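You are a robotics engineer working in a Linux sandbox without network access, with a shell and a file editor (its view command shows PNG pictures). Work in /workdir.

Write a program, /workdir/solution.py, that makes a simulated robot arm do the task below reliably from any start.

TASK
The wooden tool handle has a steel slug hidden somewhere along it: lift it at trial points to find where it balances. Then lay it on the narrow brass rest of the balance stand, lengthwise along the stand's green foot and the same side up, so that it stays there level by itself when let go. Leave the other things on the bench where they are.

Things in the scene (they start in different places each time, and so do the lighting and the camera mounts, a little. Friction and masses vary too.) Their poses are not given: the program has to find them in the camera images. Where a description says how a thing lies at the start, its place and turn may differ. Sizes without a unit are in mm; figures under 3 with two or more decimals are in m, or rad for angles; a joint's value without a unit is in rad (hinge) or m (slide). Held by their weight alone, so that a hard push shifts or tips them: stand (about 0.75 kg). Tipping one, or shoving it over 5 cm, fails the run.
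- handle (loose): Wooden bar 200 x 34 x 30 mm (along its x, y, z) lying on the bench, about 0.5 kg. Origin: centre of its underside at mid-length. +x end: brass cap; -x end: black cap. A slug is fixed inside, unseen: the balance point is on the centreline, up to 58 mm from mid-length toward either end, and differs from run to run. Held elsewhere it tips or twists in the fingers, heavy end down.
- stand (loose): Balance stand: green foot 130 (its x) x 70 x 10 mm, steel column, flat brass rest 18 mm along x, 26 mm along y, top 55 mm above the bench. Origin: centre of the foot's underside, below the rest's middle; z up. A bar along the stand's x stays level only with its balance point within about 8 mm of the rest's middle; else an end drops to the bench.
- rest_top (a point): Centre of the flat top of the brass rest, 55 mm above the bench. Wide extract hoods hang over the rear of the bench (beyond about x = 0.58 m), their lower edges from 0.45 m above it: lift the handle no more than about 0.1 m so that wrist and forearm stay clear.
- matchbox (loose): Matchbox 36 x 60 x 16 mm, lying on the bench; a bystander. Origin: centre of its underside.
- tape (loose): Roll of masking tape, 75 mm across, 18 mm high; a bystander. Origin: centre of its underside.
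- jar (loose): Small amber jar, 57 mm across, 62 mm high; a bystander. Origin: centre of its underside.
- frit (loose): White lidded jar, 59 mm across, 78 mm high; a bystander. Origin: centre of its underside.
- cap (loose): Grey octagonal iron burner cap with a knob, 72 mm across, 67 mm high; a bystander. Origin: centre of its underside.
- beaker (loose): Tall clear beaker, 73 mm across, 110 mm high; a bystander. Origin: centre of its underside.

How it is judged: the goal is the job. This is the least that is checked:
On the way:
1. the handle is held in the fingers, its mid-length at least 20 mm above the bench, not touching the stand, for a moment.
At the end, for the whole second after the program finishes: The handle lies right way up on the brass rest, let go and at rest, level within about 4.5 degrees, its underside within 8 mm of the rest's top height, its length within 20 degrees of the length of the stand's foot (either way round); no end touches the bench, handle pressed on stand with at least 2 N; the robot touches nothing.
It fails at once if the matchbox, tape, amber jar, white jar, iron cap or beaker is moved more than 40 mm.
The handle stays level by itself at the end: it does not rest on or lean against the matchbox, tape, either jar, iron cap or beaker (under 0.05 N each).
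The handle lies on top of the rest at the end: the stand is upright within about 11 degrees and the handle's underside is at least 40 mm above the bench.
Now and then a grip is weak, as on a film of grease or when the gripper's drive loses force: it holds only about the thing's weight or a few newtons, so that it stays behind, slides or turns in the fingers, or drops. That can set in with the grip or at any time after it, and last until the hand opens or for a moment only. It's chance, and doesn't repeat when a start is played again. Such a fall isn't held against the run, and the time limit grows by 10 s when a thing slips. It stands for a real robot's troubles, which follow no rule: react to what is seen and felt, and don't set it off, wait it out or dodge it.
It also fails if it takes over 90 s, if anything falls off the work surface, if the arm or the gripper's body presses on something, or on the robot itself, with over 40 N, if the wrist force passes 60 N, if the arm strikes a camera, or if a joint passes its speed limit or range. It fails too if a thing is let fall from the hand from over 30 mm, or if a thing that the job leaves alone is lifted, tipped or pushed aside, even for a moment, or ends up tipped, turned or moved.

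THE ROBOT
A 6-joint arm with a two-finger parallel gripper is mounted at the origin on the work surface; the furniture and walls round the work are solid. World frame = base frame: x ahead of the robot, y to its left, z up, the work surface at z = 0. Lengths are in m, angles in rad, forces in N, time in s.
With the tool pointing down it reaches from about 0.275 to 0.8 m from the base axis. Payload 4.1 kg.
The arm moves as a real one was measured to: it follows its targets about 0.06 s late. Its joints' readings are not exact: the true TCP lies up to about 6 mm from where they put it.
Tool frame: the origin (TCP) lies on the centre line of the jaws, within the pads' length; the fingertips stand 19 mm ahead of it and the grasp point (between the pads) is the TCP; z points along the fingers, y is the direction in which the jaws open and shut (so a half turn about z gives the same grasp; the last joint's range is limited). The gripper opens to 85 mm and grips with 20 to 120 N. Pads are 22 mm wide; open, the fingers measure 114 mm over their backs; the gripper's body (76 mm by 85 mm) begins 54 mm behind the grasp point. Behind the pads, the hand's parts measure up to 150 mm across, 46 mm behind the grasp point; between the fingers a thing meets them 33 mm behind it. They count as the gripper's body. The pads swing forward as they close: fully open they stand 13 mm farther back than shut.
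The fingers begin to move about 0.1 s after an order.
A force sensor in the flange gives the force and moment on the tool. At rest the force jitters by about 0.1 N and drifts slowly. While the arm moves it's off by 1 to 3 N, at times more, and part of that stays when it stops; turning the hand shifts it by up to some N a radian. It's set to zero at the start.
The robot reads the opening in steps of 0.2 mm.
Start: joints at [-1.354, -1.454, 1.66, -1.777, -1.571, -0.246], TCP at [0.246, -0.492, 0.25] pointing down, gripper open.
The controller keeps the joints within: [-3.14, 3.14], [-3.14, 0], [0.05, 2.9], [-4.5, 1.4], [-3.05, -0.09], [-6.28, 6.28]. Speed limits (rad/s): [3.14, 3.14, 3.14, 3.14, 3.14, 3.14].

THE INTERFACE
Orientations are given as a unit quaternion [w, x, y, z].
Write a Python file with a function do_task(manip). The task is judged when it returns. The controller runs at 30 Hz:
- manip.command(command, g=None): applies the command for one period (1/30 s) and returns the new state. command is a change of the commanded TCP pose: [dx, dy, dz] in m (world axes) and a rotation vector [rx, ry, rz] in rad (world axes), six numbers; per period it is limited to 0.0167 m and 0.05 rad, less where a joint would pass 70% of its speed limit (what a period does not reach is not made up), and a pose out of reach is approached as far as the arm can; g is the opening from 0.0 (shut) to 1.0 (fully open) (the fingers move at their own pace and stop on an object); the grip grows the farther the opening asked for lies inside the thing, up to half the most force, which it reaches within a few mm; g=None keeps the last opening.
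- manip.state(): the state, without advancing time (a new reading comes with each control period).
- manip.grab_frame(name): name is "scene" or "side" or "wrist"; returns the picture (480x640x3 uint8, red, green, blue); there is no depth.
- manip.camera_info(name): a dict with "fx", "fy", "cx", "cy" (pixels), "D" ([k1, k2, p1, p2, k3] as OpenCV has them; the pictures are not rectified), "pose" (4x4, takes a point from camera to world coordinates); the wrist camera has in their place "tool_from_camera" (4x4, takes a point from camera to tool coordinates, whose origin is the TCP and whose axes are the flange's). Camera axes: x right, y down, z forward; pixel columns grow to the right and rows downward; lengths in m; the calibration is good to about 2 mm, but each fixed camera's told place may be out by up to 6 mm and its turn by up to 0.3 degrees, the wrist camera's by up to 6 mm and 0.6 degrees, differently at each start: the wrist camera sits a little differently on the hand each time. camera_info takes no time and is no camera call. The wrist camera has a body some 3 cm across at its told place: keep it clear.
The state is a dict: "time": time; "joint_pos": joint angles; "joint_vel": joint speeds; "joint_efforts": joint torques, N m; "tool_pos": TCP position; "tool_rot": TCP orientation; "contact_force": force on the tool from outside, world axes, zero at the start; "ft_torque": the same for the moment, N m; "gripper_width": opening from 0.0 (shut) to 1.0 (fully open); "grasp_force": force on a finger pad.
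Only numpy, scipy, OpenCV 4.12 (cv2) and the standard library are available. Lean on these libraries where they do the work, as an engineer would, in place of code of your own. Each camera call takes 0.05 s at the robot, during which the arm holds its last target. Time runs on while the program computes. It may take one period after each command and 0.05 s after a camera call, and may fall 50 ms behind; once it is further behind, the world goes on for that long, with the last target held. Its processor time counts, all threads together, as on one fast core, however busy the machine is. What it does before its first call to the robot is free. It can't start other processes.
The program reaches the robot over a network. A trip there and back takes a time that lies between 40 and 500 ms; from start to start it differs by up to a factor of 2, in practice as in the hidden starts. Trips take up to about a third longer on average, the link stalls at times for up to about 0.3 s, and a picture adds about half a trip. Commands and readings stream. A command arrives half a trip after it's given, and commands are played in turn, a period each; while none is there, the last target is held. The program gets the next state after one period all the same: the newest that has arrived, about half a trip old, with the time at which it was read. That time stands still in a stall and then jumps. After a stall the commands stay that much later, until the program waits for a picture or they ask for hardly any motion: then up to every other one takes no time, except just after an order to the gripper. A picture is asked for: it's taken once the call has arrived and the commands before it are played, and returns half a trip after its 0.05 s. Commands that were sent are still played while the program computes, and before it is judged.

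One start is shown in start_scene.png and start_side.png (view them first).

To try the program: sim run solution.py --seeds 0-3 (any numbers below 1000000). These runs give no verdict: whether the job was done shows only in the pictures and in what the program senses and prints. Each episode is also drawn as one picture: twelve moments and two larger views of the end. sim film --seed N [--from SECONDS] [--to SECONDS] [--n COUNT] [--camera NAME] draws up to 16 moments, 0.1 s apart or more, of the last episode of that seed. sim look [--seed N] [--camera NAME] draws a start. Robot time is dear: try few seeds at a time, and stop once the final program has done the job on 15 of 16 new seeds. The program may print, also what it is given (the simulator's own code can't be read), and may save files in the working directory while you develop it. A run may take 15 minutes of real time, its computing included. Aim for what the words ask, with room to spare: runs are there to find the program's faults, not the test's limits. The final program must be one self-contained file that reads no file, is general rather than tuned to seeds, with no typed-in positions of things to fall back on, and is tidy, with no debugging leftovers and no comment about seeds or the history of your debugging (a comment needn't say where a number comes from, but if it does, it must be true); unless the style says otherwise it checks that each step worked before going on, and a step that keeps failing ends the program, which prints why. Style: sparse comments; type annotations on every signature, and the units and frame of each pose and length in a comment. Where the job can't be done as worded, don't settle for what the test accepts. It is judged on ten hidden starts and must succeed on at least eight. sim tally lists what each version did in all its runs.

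View /workdir/start_scene.png

View /workdir/start_side.png

```bash
cd /workdir; ls -la; sim --help; sim run --help; sim look --help; sim film --help; nproc; python3 -V
```

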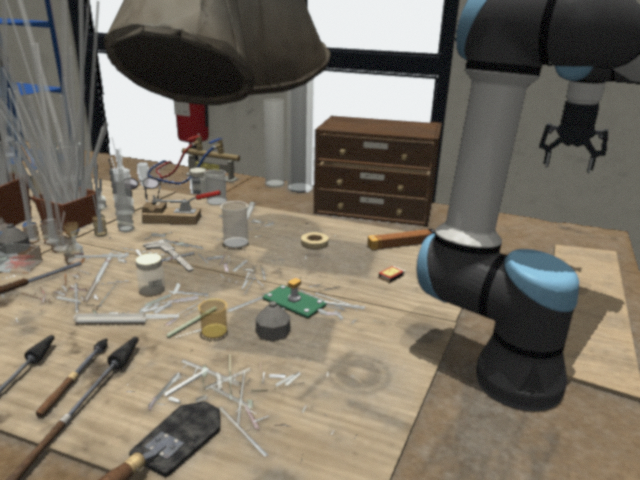

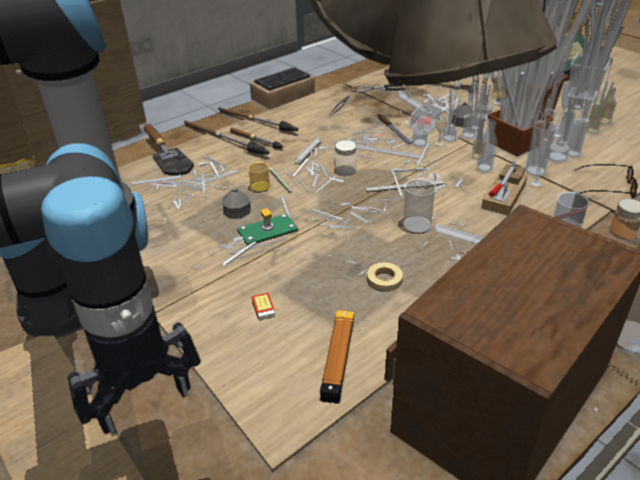

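```text
total 912
drwxr-xr-x  3 agent agent   4096 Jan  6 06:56 .
drwxr-xr-x 23 root  root    4096 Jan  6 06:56 ..
drwxr-xr-x  2 agent agent   4096 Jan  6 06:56 pics
-rw-r--r--  1 agent agent 476489 Jan  1  1970 start_scene.png
-rw-r--r--  1 agent agent 441509 Jan  1  1970 start_side.png
usage: sim [-h] {run,look,film,tally} ...

positional arguments:
  {run,look,film,tally}

options:
  -h, --help            show this help message and exit
usage: sim run [-h] [--seeds SEEDS] [--film] program

positional arguments:
  program

options:
  -h, --help     show this help message and exit
  --seeds SEEDS
  --film
usage: sim look [-h] [--seed SEED] [--camera CAMERA]

options:
  -h, --help       show this help message and exit
  --seed SEED
  --camera CAMERA
usage: sim film [-h] [--seed SEED] [--from START] [--to STOP] [--n N]
                [--camera CAMERA]

options:
  -h, --help       show this help message and exit
  --seed SEED
  --from START
  --to STOP
  --n N
  --camera CAMERA
4
Python 3.13.15
```

```bash
cd /workdir; for s in 0 1 2 3 4 5 6 7; do sim look --seed $s --camera side; sim look --seed $s --camera scene; done; sim look --seed 0 --camera wrist; sim look --seed 1; ls pics; python3 -c "import cv2,scipy,numpy;print(cv2.__version__,scipy.__version__,numpy.__version__)"; sim tally
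```

```text
picture: /workdir/pics/look_1.png
picture: /workdir/pics/look_2.png
picture: /workdir/pics/look_3.png
picture: /workdir/pics/look_4.png
picture: /workdir/pics/look_5.png
picture: /workdir/pics/look_6.png
picture: /workdir/pics/look_7.png
picture: /workdir/pics/look_8.png
picture: /workdir/pics/look_9.png
picture: /workdir/pics/look_10.png
picture: /workdir/pics/look_11.png
picture: /workdir/pics/look_12.png
picture: /workdir/pics/look_13.png
picture: /workdir/pics/look_14.png
picture: /workdir/pics/look_15.png
picture: /workdir/pics/look_16.png
picture: /workdir/pics/look_17.png
picture: /workdir/pics/look_18.png
look_1.png
look_10.png
look_11.png
look_12.png
look_13.png
look_14.png
look_15.png
look_16.png
look_17.png
look_18.png
look_2.png
look_3.png
look_4.png
look_5.png
look_6.png
look_7.png
look_8.png
look_9.png
4.12.0 1.16.1 2.3.5
no runs yet
```

```bash
cd /workdir; mkdir -p dev; python3 -c "
import cv2,numpy as np
im=[cv2.imread(f'pics/look_{i}.png') for i in range(1,19)]
print([i.shape for i in im])
s=im[0:16:2]; c=im[1:16:2]
for n,l in (('side',s),('scene',c)):
    cv2.imwrite(f'dev/m_{n}.png',np.vstack([np.hstack(l[0:3]),np.hstack(l[3:6]),np.hstack(l[6:8]+[im[16]])]))
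"
```

View /workdir/dev/m_side.png

View /workdir/dev/m_scene.png

```text
[(480, 640, 3), (480, 640, 3), (480, 640, 3), (480, 640, 3), (480, 640, 3), (480, 640, 3), (480, 640, 3), (480, 640, 3), (480, 640, 3), (480, 640, 3), (480, 640, 3), (480, 640, 3), (480, 640, 3), (480, 640, 3), (480, 640, 3), (480, 640, 3), (480, 640, 3), (480, 640, 3)]
```

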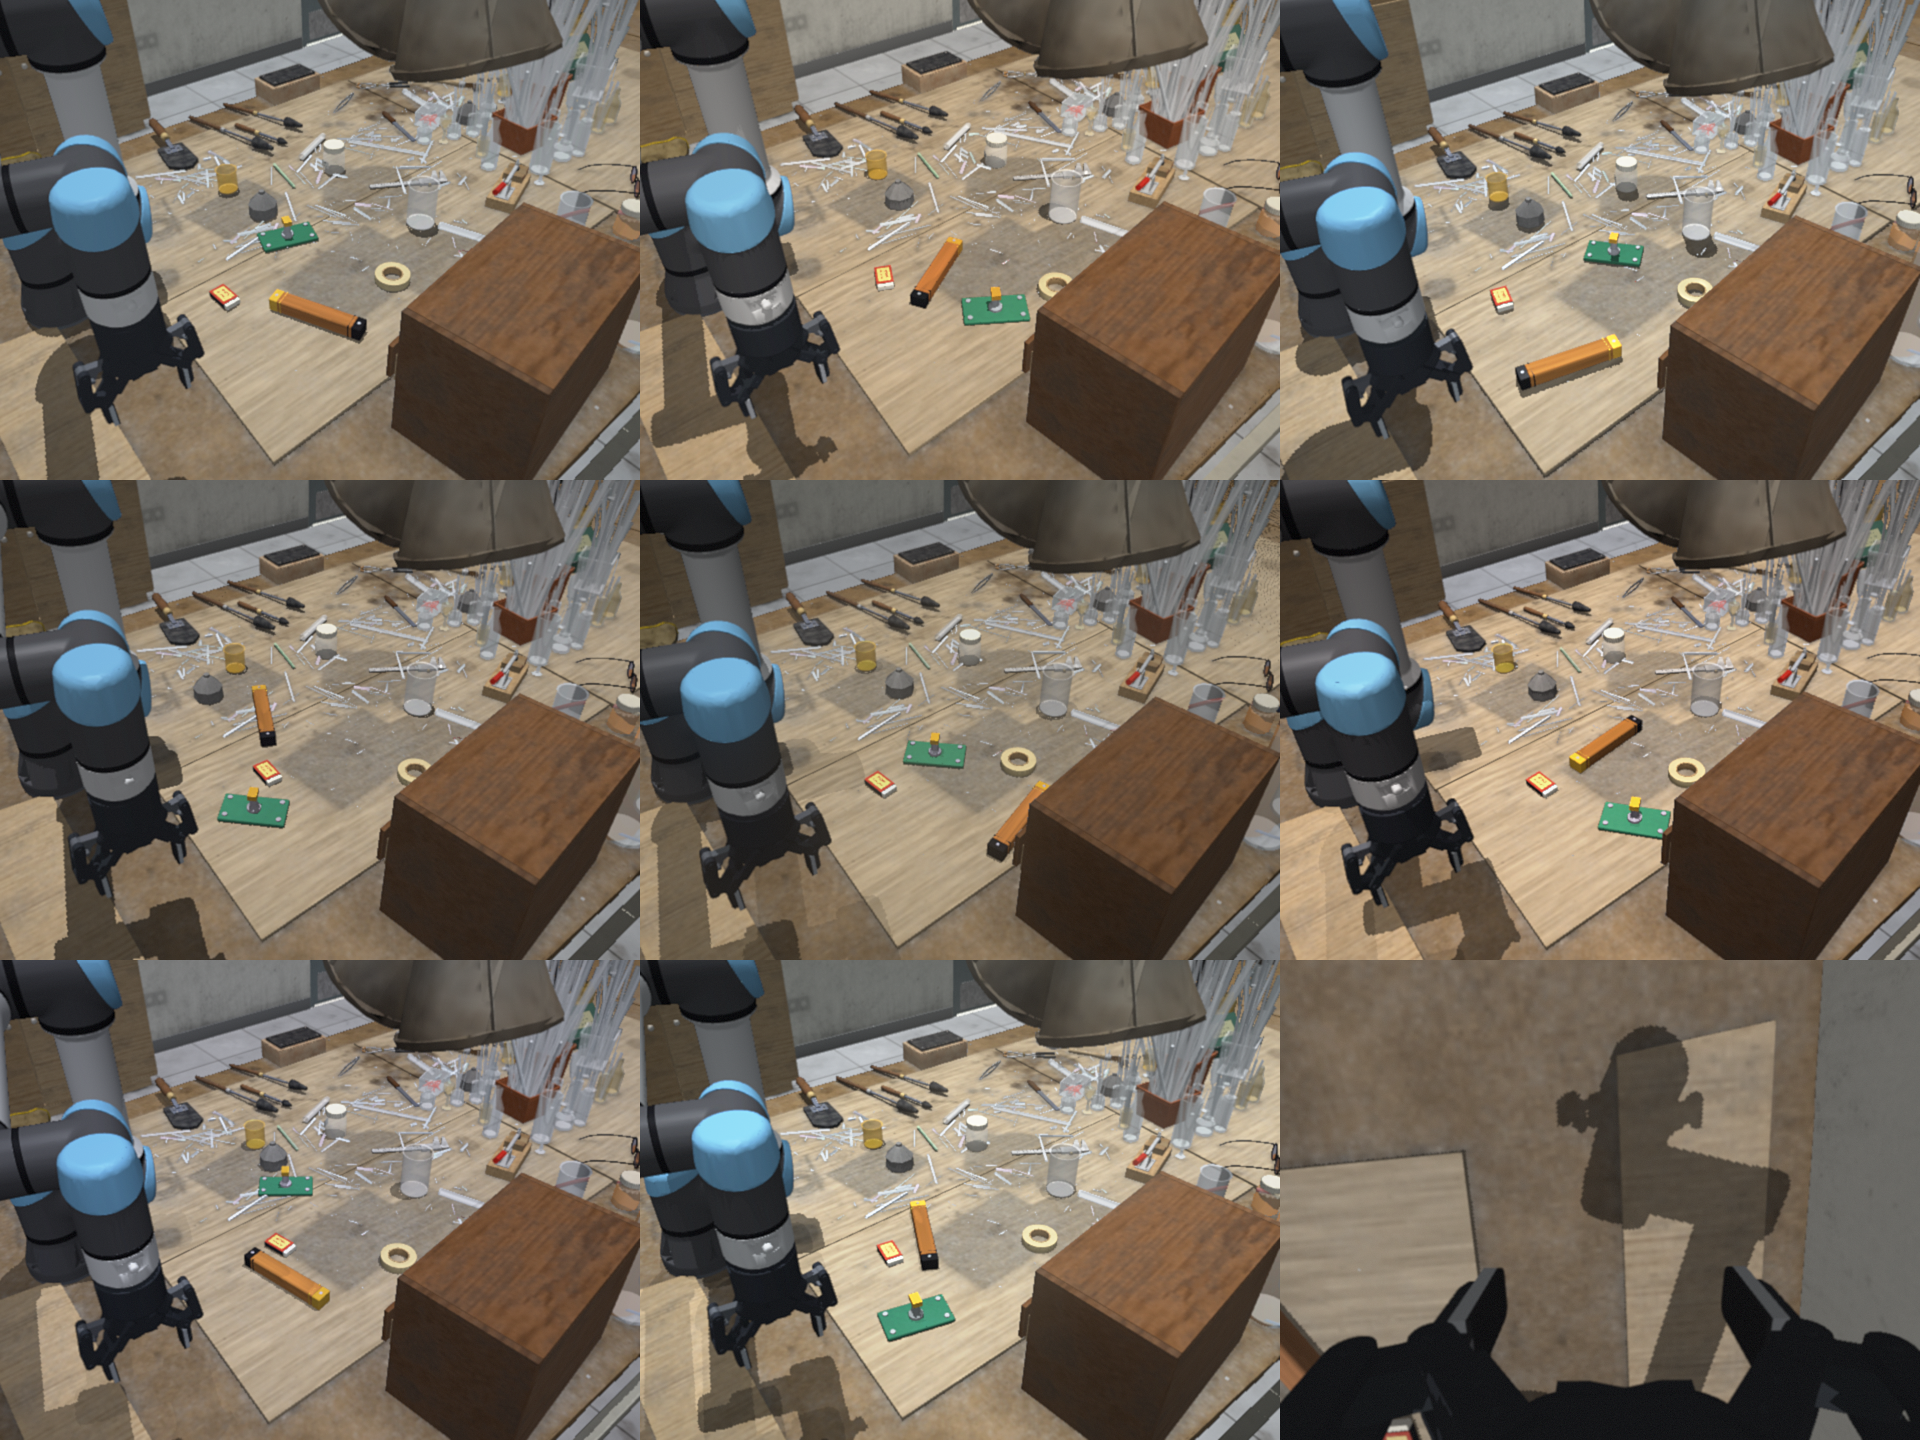

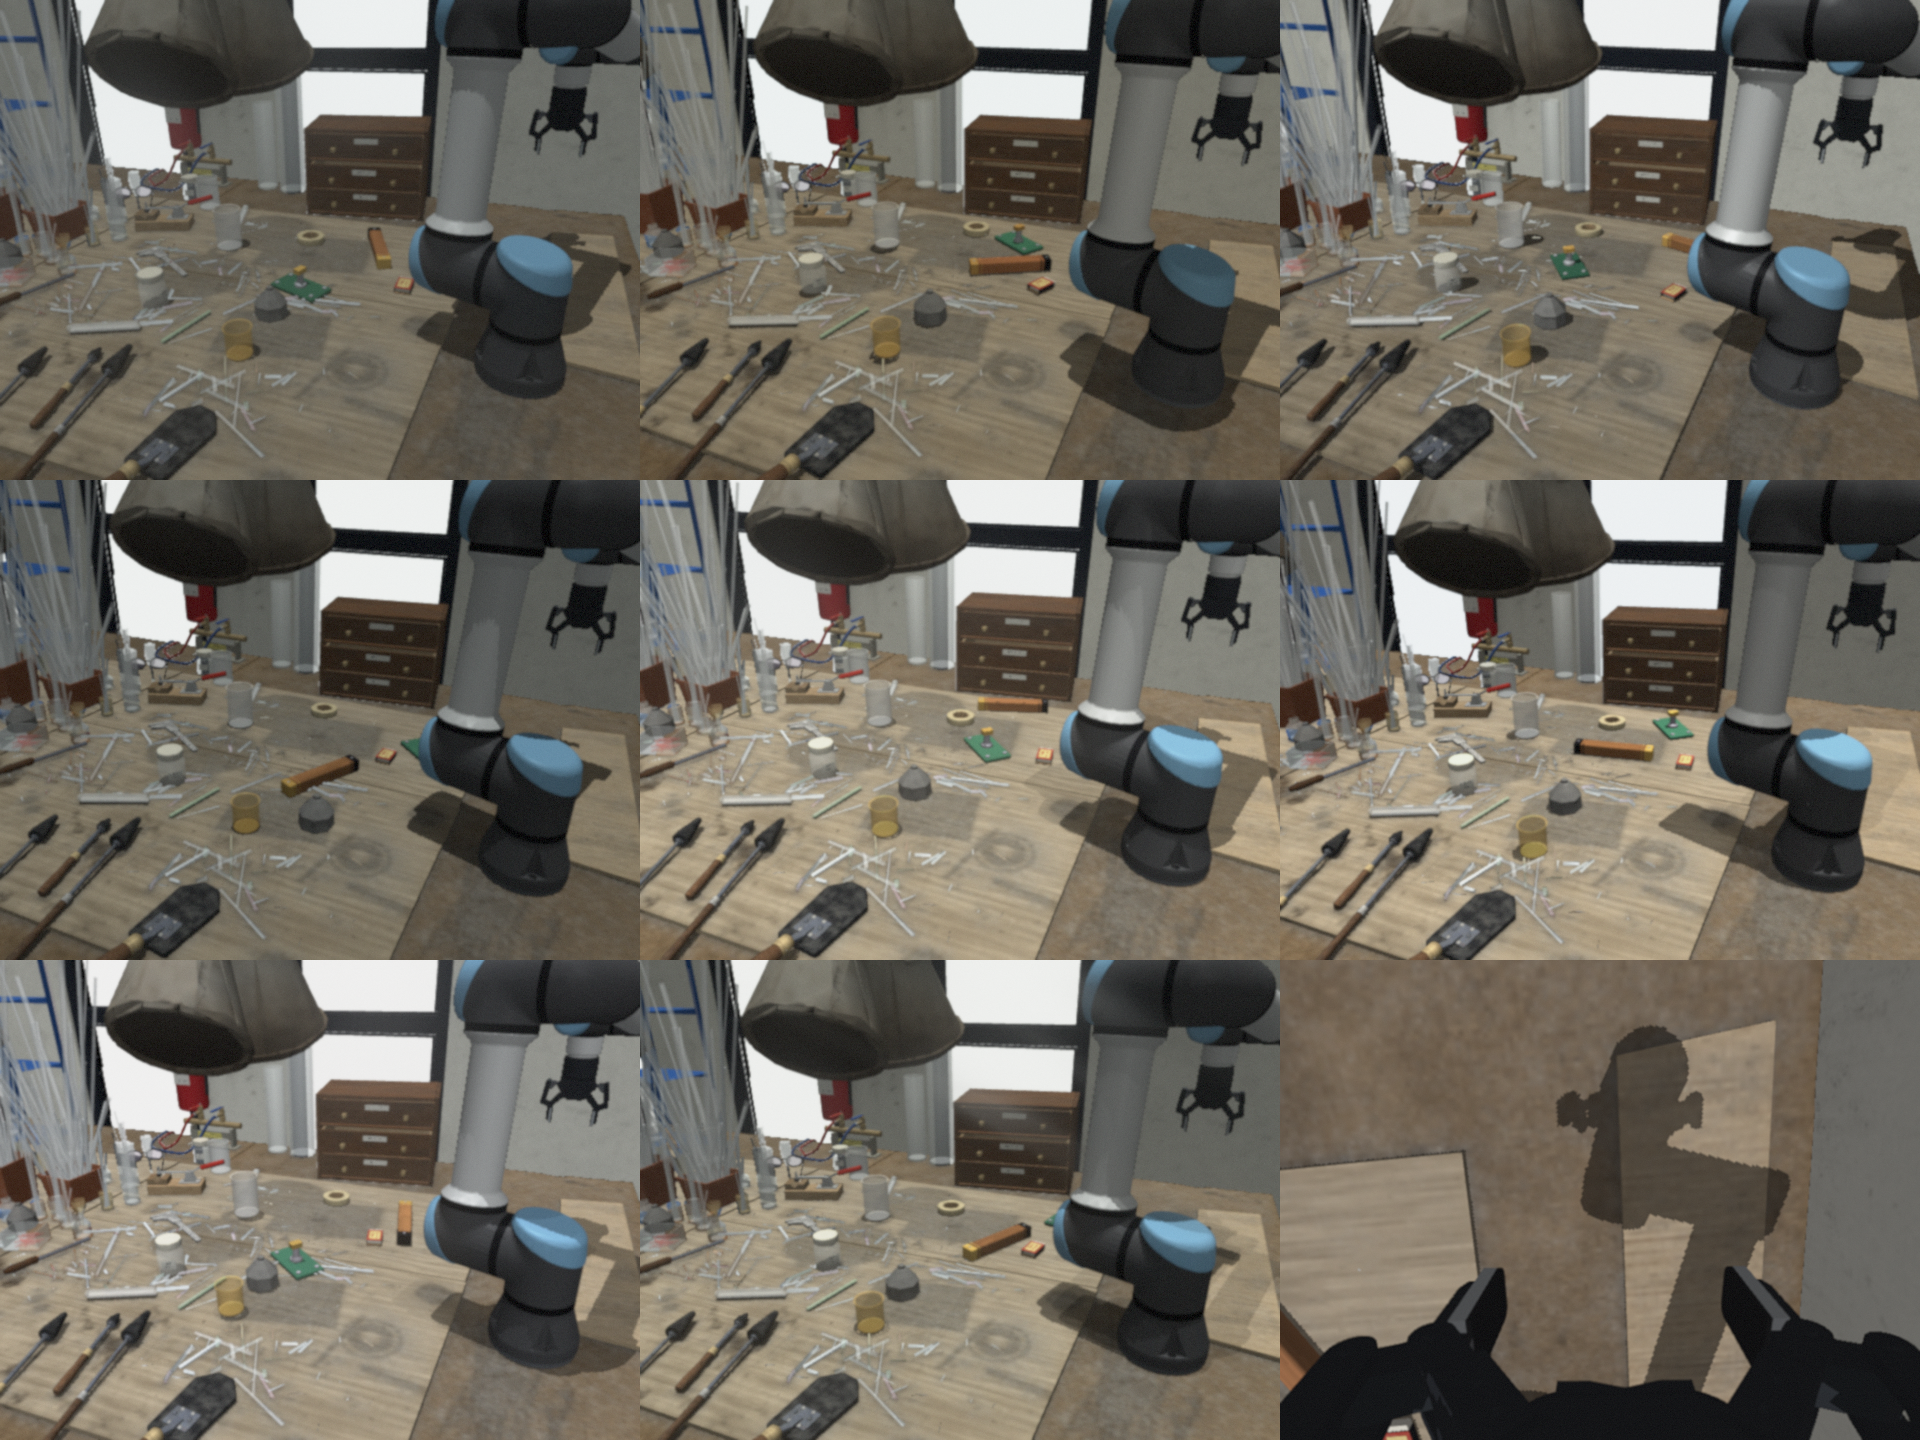

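```bash
cd /workdir; cat > dev/p0.py <<'E'
import numpy as np, cv2, pickle, time
def do_task(m):
    np.set_printoptions(precision=4,suppress=True,linewidth=150)
    d={}
    for n in ('scene','side','wrist'):
        d[n]=m.camera_info(n); print(n,d[n])
    print(m.state())
    for n in ('scene','side','wrist'):
        d[n+'_im']=m.grab_frame(n); print(m.state()['time'])
    d['s']=m.state()
    pickle.dump(d,open('/workdir/dev/p0.pkl','wb'))
E
sim run dev/p0.py --seeds 0; ls dev
```

```text
seed 0: ran (1.88 s)
  peaks (forces smoothed over 0.04 s; joint_speed as a share of its limit): {'wrist_N': 0.02, 'joint_speed': 0.0}
  printed:
    scene {'fx': 539.5326867232017, 'fy': 539.5326867232017, 'cx': 319.87039042665185, 'cy': 244.61883744304063, 'D': array([0.0338, 0.    , 0.    , 0.    , 0.    ]), 'pose': array([[-0.6328, -0.3095,  0.7097, -0.4011],
           [-0.7739,  0.2831, -0.5665,  0.7555],
           [-0.0255, -0.9078, -0.4187,  0.6074],
           [ 0.    ,  0.    ,  0.    ,  1.    ]])}
    side {'fx': 613.1805810887186, 'fy': 613.1805810887186, 'cx': 322.44269554896175, 'cy': 238.44877079275778, 'D': array([0.0126, 0.    , 0.    , 0.    , 0.    ]), 'pose': array([[ 0.9842, -0.1219,  0.1282,  0.3769],
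           [-0.1759, -0.596 ,  0.7835, -1.005 ],
           [-0.0191, -0.7937, -0.608 ,  0.86  ],
           [ 0.    ,  0.    ,  0.    ,  1.    ]])}
    wrist {'fx': 362.2044666350896, 'fy': 362.2044666350896, 'cx': 323.0208269389113, 'cy': 238.78030242811028, 'D': array([-0.0201,  0.    ,  0.    ,  0.    ,  0.    ]), 'tool_from_camera': array([[-0.0003, -0.9618, -0.2736,  0.0695],
           [ 1.    , -0.0004,  0.0005, -0.0026],
           [-0.0006, -0.2736,  0.9618, -0.1234],
           [ 0.    ,  0.    ,  0.    ,  1.    ]])}
    {'time': 0.0, 'joint_pos': array([-1.3541, -1.4535,  1.66  , -1.7773, -1.5708, -0.2461]), 'joint_vel': array([ 0.0012, -0.0009, -0.0032, -0.0014, -0.0029,  0.    ]), 'joint_efforts': array([  0.0037, -27.9551, -22.6718,  -2.5245,  -0.0002,   0.0019]), 'tool_pos': array([ 0.2455, -0.4921,  0.2503]), 'tool_rot': array([-0.    ,  0.8504, -0.5261, -0.    ]), 'contact_force': array([0., 0., 0.]), 'ft_torque': array([-0.0001, -0.0013,  0.0008]), 'grasp_force': 0.0, 'gripper_width': 1.0001405152224825}
    0.1333
    0.3667
    0.5333
1 run
m_scene.png
m_side.png
p0.pkl
p0.py
```

```bash
cd /workdir; cat > dev/g.py <<'E'
import pickle,numpy as np,cv2
d=pickle.load(open('dev/p0.pkl','rb'))
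def bp(c,u,v,z):
    r=c['pose'][:3,:3]@np.array([(u-c['cx'])/c['fx'],(v-c['cy'])/c['fy'],1]); o=c['pose'][:3,3]
    return (o+r*(z-o[2])/r[2]).round(3)
c=d['side']
for n,p in dict(stand=(287,238,0.01),h0=(277,300,.02),h1=(359,325,.02),match=(224,296,.01),tape=(392,277,.01),cap=(263,212,0),jar=(228,190,0),frit=(334,168,0),beaker=(422,225,0)).items(): print(n,bp(c,*p))
c=d['scene']
for n,p in dict(chL=(308,213,0),chR=(423,222,0)).items(): print(n,bp(c,*p))
c=d['side']
for z in (.2,.22,.24,.26): print(z,[bp(c,u,v,z) for u,v in((403,312),(527,205),(548,392))], bp(c,391,428,0))
# top-down maps
outs=[]
for n in ('side','scene'):
    c=d[n]; X,Y=np.meshgrid(np.arange(0,0.9,.001),np.arange(0.4,-0.7,-.001))
    P=np.stack([X,Y,0*X],-1); T=np.linalg.inv(c['pose']); Q=P@T[:3,:3].T+T[:3,3]
    o=cv2.remap(d[n+'_im'],(Q[...,0]/Q[...,2]*c['fx']+c['cx']).astype('f'),(Q[...,1]/Q[...,2]*c['fy']+c['cy']).astype('f'),1)
    o[::100]=255;o[:,::100]=255
    outs.append(o)
cv2.imwrite('dev/o.png',np.hstack(outs)[...,::-1])
E
python3 dev/g.py
```

View /workdir/dev/o.png

```text
stand [0.477 0.108 0.01 ]
h0 [ 0.43  -0.103  0.02 ]
h1 [ 0.575 -0.203  0.02 ]
match [ 0.325 -0.059  0.01 ]
tape [ 0.676 -0.07   0.01 ]
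cap [0.434 0.238 0.   ]
jar [0.355 0.355 0.   ]
frit [0.644 0.406 0.   ]
beaker [0.798 0.108 0.   ]
chL [ 0.834 -0.187  0.   ]
chR [ 0.547 -0.389  0.   ]
0.2 [array([ 0.604, -0.361,  0.2  ]), array([ 0.912, -0.13 ,  0.2  ]), array([ 0.75 , -0.543,  0.2  ])] [ 0.579 -0.422  0.   ]
0.22 [array([ 0.597, -0.38 ,  0.22 ]), array([ 0.896, -0.156,  0.22 ]), array([ 0.738, -0.557,  0.22 ])] [ 0.579 -0.422  0.   ]
0.24 [array([ 0.59, -0.4 ,  0.24]), array([ 0.88 , -0.183,  0.24 ]), array([ 0.727, -0.571,  0.24 ])] [ 0.579 -0.422  0.   ]
0.26 [array([ 0.583, -0.419,  0.26 ]), array([ 0.864, -0.209,  0.26 ]), array([ 0.716, -0.585,  0.26 ])] [ 0.579 -0.422  0.   ]
```

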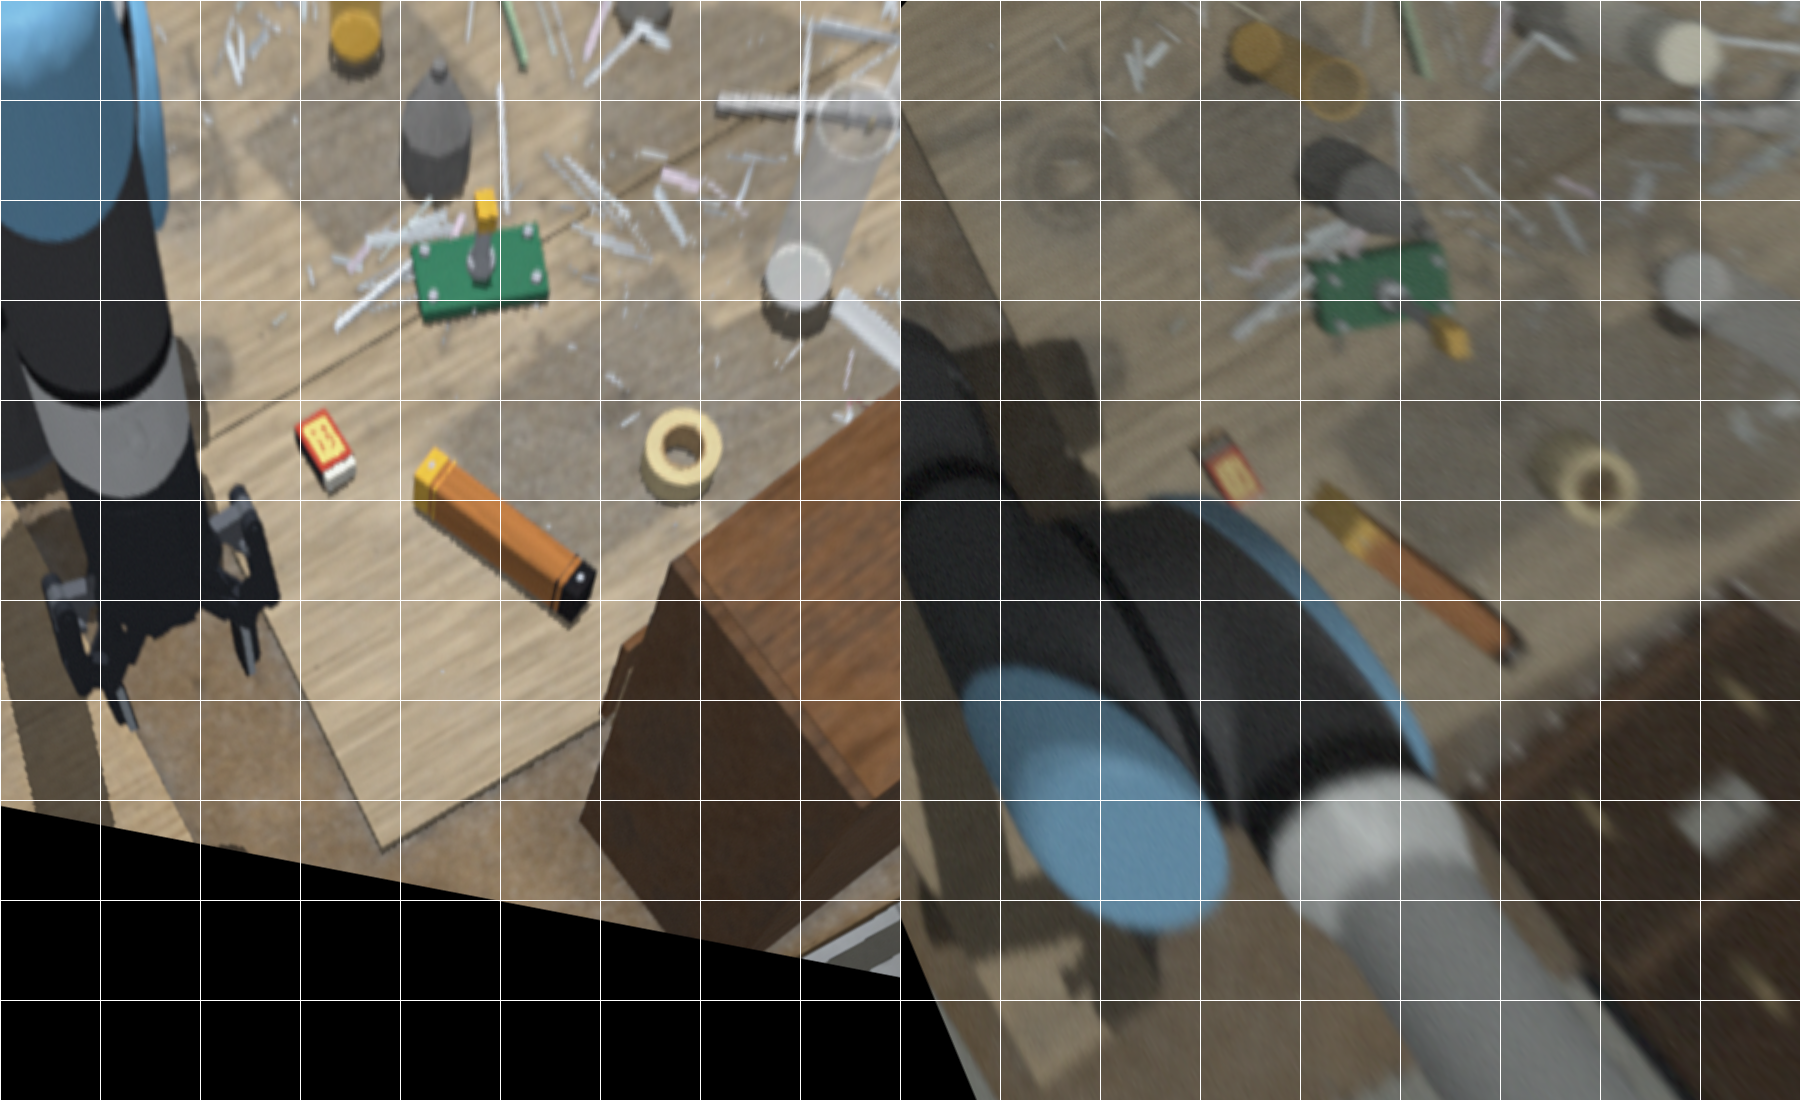

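```bash
cd /workdir; cat > dev/p1.py <<'E'
import numpy as np, cv2, pickle
from scipy.spatial.transform import Rotation as Rot
def do_task(m):
    np.set_printoptions(precision=4,suppress=True,linewidth=150)
    log=[];pics=[];marks=[]
    s=m.state()
    q=s['tool_rot']; R=Rot.from_quat([*q[1:],q[0]]).as_matrix()
    P=np.array([*s['tool_pos'],np.arctan2(R[1,0],R[0,0])])
    def cmd(d,g=None):
        s=m.command(d,g); log.append(dict(s,cmd=P.copy())); return s
    def wait(t,g=None):
        for i in range(int(t*30)): cmd(np.zeros(6),g)
    def move(T,v=.25,w=1.2,g=None):
        T=np.array(T,float);D=T-P;P0=P.copy()
        n=int(np.ceil(30*max(1.5*np.linalg.norm(D[:3])/v,1.5*abs(D[3])/w,.4)))
        for i in range(1,n+1):
            u=i/n; N=P0+D*(3*u*u-2*u**3); d=N-P; P[:]=N
            cmd([*d[:3],0,0,d[3]],g)
    def pic(tag,n='wrist'):
        im=m.grab_frame(n); s=cmd(np.zeros(6)); pics.append((tag,n,im,s)); print(tag,s['time'],s['tool_pos'],P)
    def mark(t): marks.append((t,len(log)))
    info={n:m.camera_info(n) for n in('scene','side','wrist')}
    a=np.radians(-36.9); H=np.array([.502,-.152]); e=np.array([np.cos(a),np.sin(a)])
    move([.40,-.15,.2,a]);wait(.4);pic('sv')
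    move([*H,.13,a]);wait(.4);pic('h0')
    move([*H,.13,a-np.pi/2]);wait(.4);pic('h1')
    move([.48,.12,.13,0.15-np.pi/2]);wait(.4);pic('s0')
    move([.48,.12,.13,0.15-np.pi]);wait(.4);pic('s1')
    move([.48,.12,.13,0.15]);wait(.4);pic('s2')
    move([.48,.12,.09,0.15]);wait(.4);pic('s3')
    move([*H,.11,a])
    for off,g in((0,0.),(.03,0.),(-.03,0.)):
        C=H+off*e
        move([*C,.06 if off else .11,a],g=.75)
        move([*C,.026,a],v=.1,g=.75);mark('down');wait(1);pic('open')
        mark('close');wait(1.5,g);pic('closed')
        mark('lift');move([*C,.038,a],v=.03);wait(1.5);pic('lifted');pic('lifted','side')
        mark('lift2');move([*C,.05,a],v=.03);wait(1.);pic('lifted2')
        mark('lower');move([*C,.0265,a],v=.03);wait(1.)
        mark('open');wait(1.3,.75)
        move([*C,.06,a],v=.1)
    pickle.dump(dict(log=log,pics=pics,marks=marks,info=info),open('/workdir/dev/p1.pkl','wb'))
E
sim run dev/p1.py --seeds 0; python3 -c "import matplotlib" 
```

```text
seed 0: stopped at 29.41 s: the force at the wrist passed 60 N (29.41 s)
  peaks (forces smoothed over 0.04 s; joint_speed as a share of its limit): {'wrist_N': 60.12, 'joint_speed': 0.38}
  printed:
    sv 2.875 [ 0.4  -0.15  0.2 ] [ 0.4   -0.15   0.2   -0.644]
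    h0 4.2667 [ 0.502 -0.152  0.13 ] [ 0.502 -0.152  0.13  -0.644]
    h1 6.85 [ 0.502 -0.152  0.13 ] [ 0.502  -0.152   0.13   -2.2148]
    s0 9.1833 [0.48 0.12 0.13] [ 0.48    0.12    0.13   -1.4208]
    s1 11.775 [0.48 0.12 0.13] [ 0.48    0.12    0.13   -2.9916]
    s2 16.3333 [0.48 0.12 0.13] [0.48 0.12 0.13 0.15]
    s3 17.375 [0.48 0.12 0.09] [0.48 0.12 0.09 0.15]
    open 21.95 [ 0.502 -0.152  0.026] [ 0.502 -0.152  0.026 -0.644]
    closed 23.6833 [ 0.5022 -0.1522  0.0262] [ 0.502 -0.152  0.026 -0.644]
    lifted 26.1667 [ 0.5019 -0.1519  0.0378] [ 0.502 -0.152  0.038 -0.644]
    lifted 26.375 [ 0.5019 -0.1519  0.0378] [ 0.502 -0.152  0.038 -0.644]
    lifted2 28.2333 [ 0.5018 -0.1519  0.0496] [ 0.502 -0.152  0.05  -0.644]
seed 0 drawn, picture: /workdir/pics/film_2_0.png
1 run
Traceback (most recent call last):
  File "<string>", line 1, in <module>
    import matplotlib
ModuleNotFoundError: No module named 'matplotlib'
```

View /workdir/pics/film_2_0.png

```bash
cd /workdir; sim film --seed 0 --from 22 --to 29.4 --n 12 --camera wrist;  sim film --seed 0 --from 22 --to 29.4 --n 12 --camera side; ls dev
```

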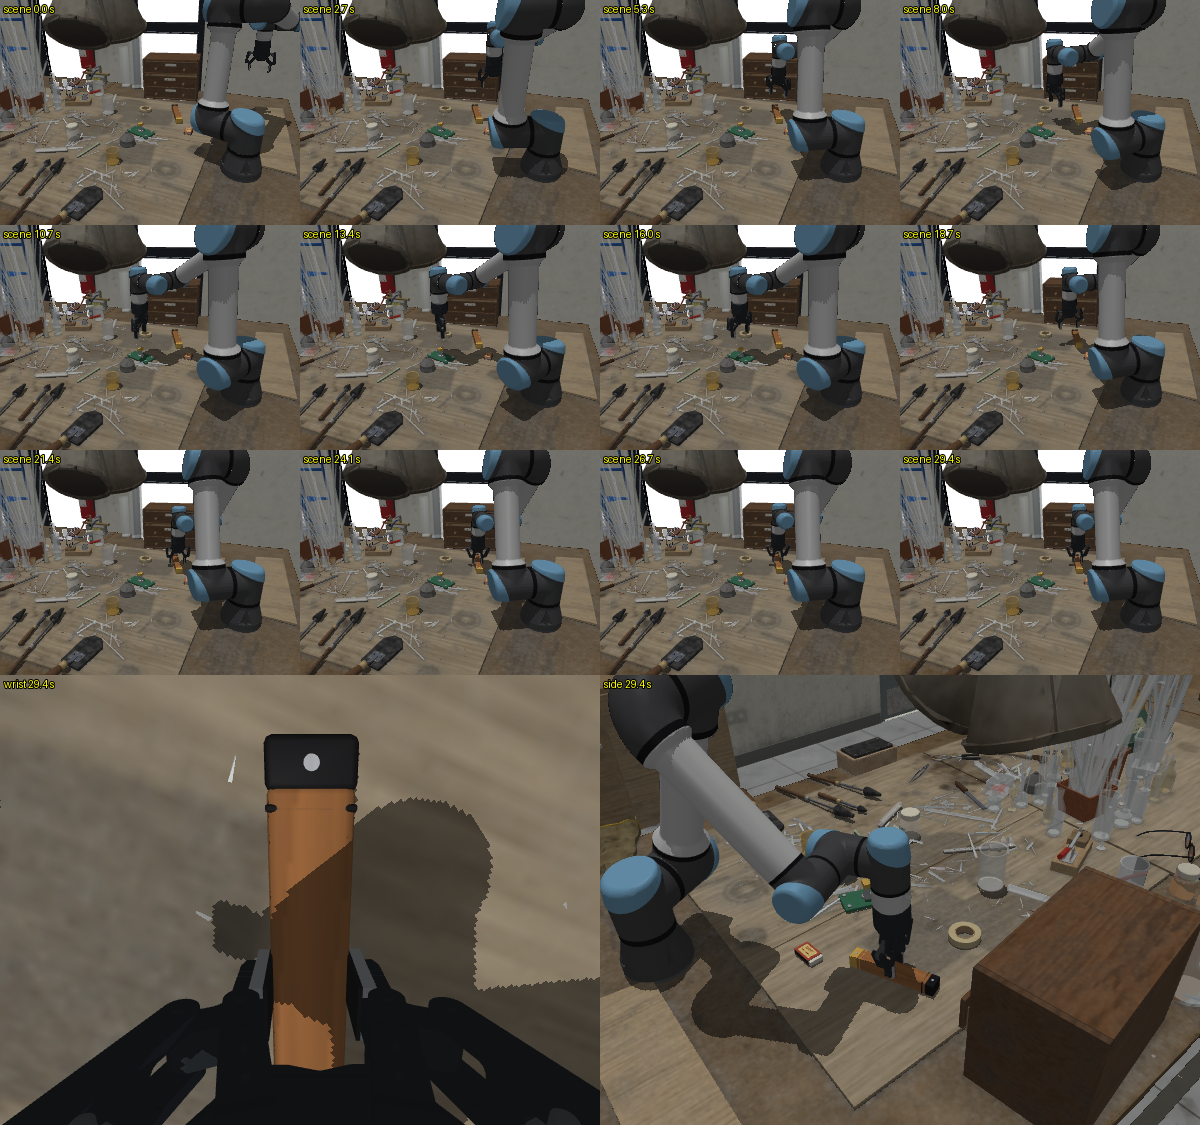

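```text
picture: /workdir/pics/part_0_0.png
picture: /workdir/pics/part_1_0.png
g.py
m_scene.png
m_side.png
o.png
p0.pkl
p0.py
p1.py
```

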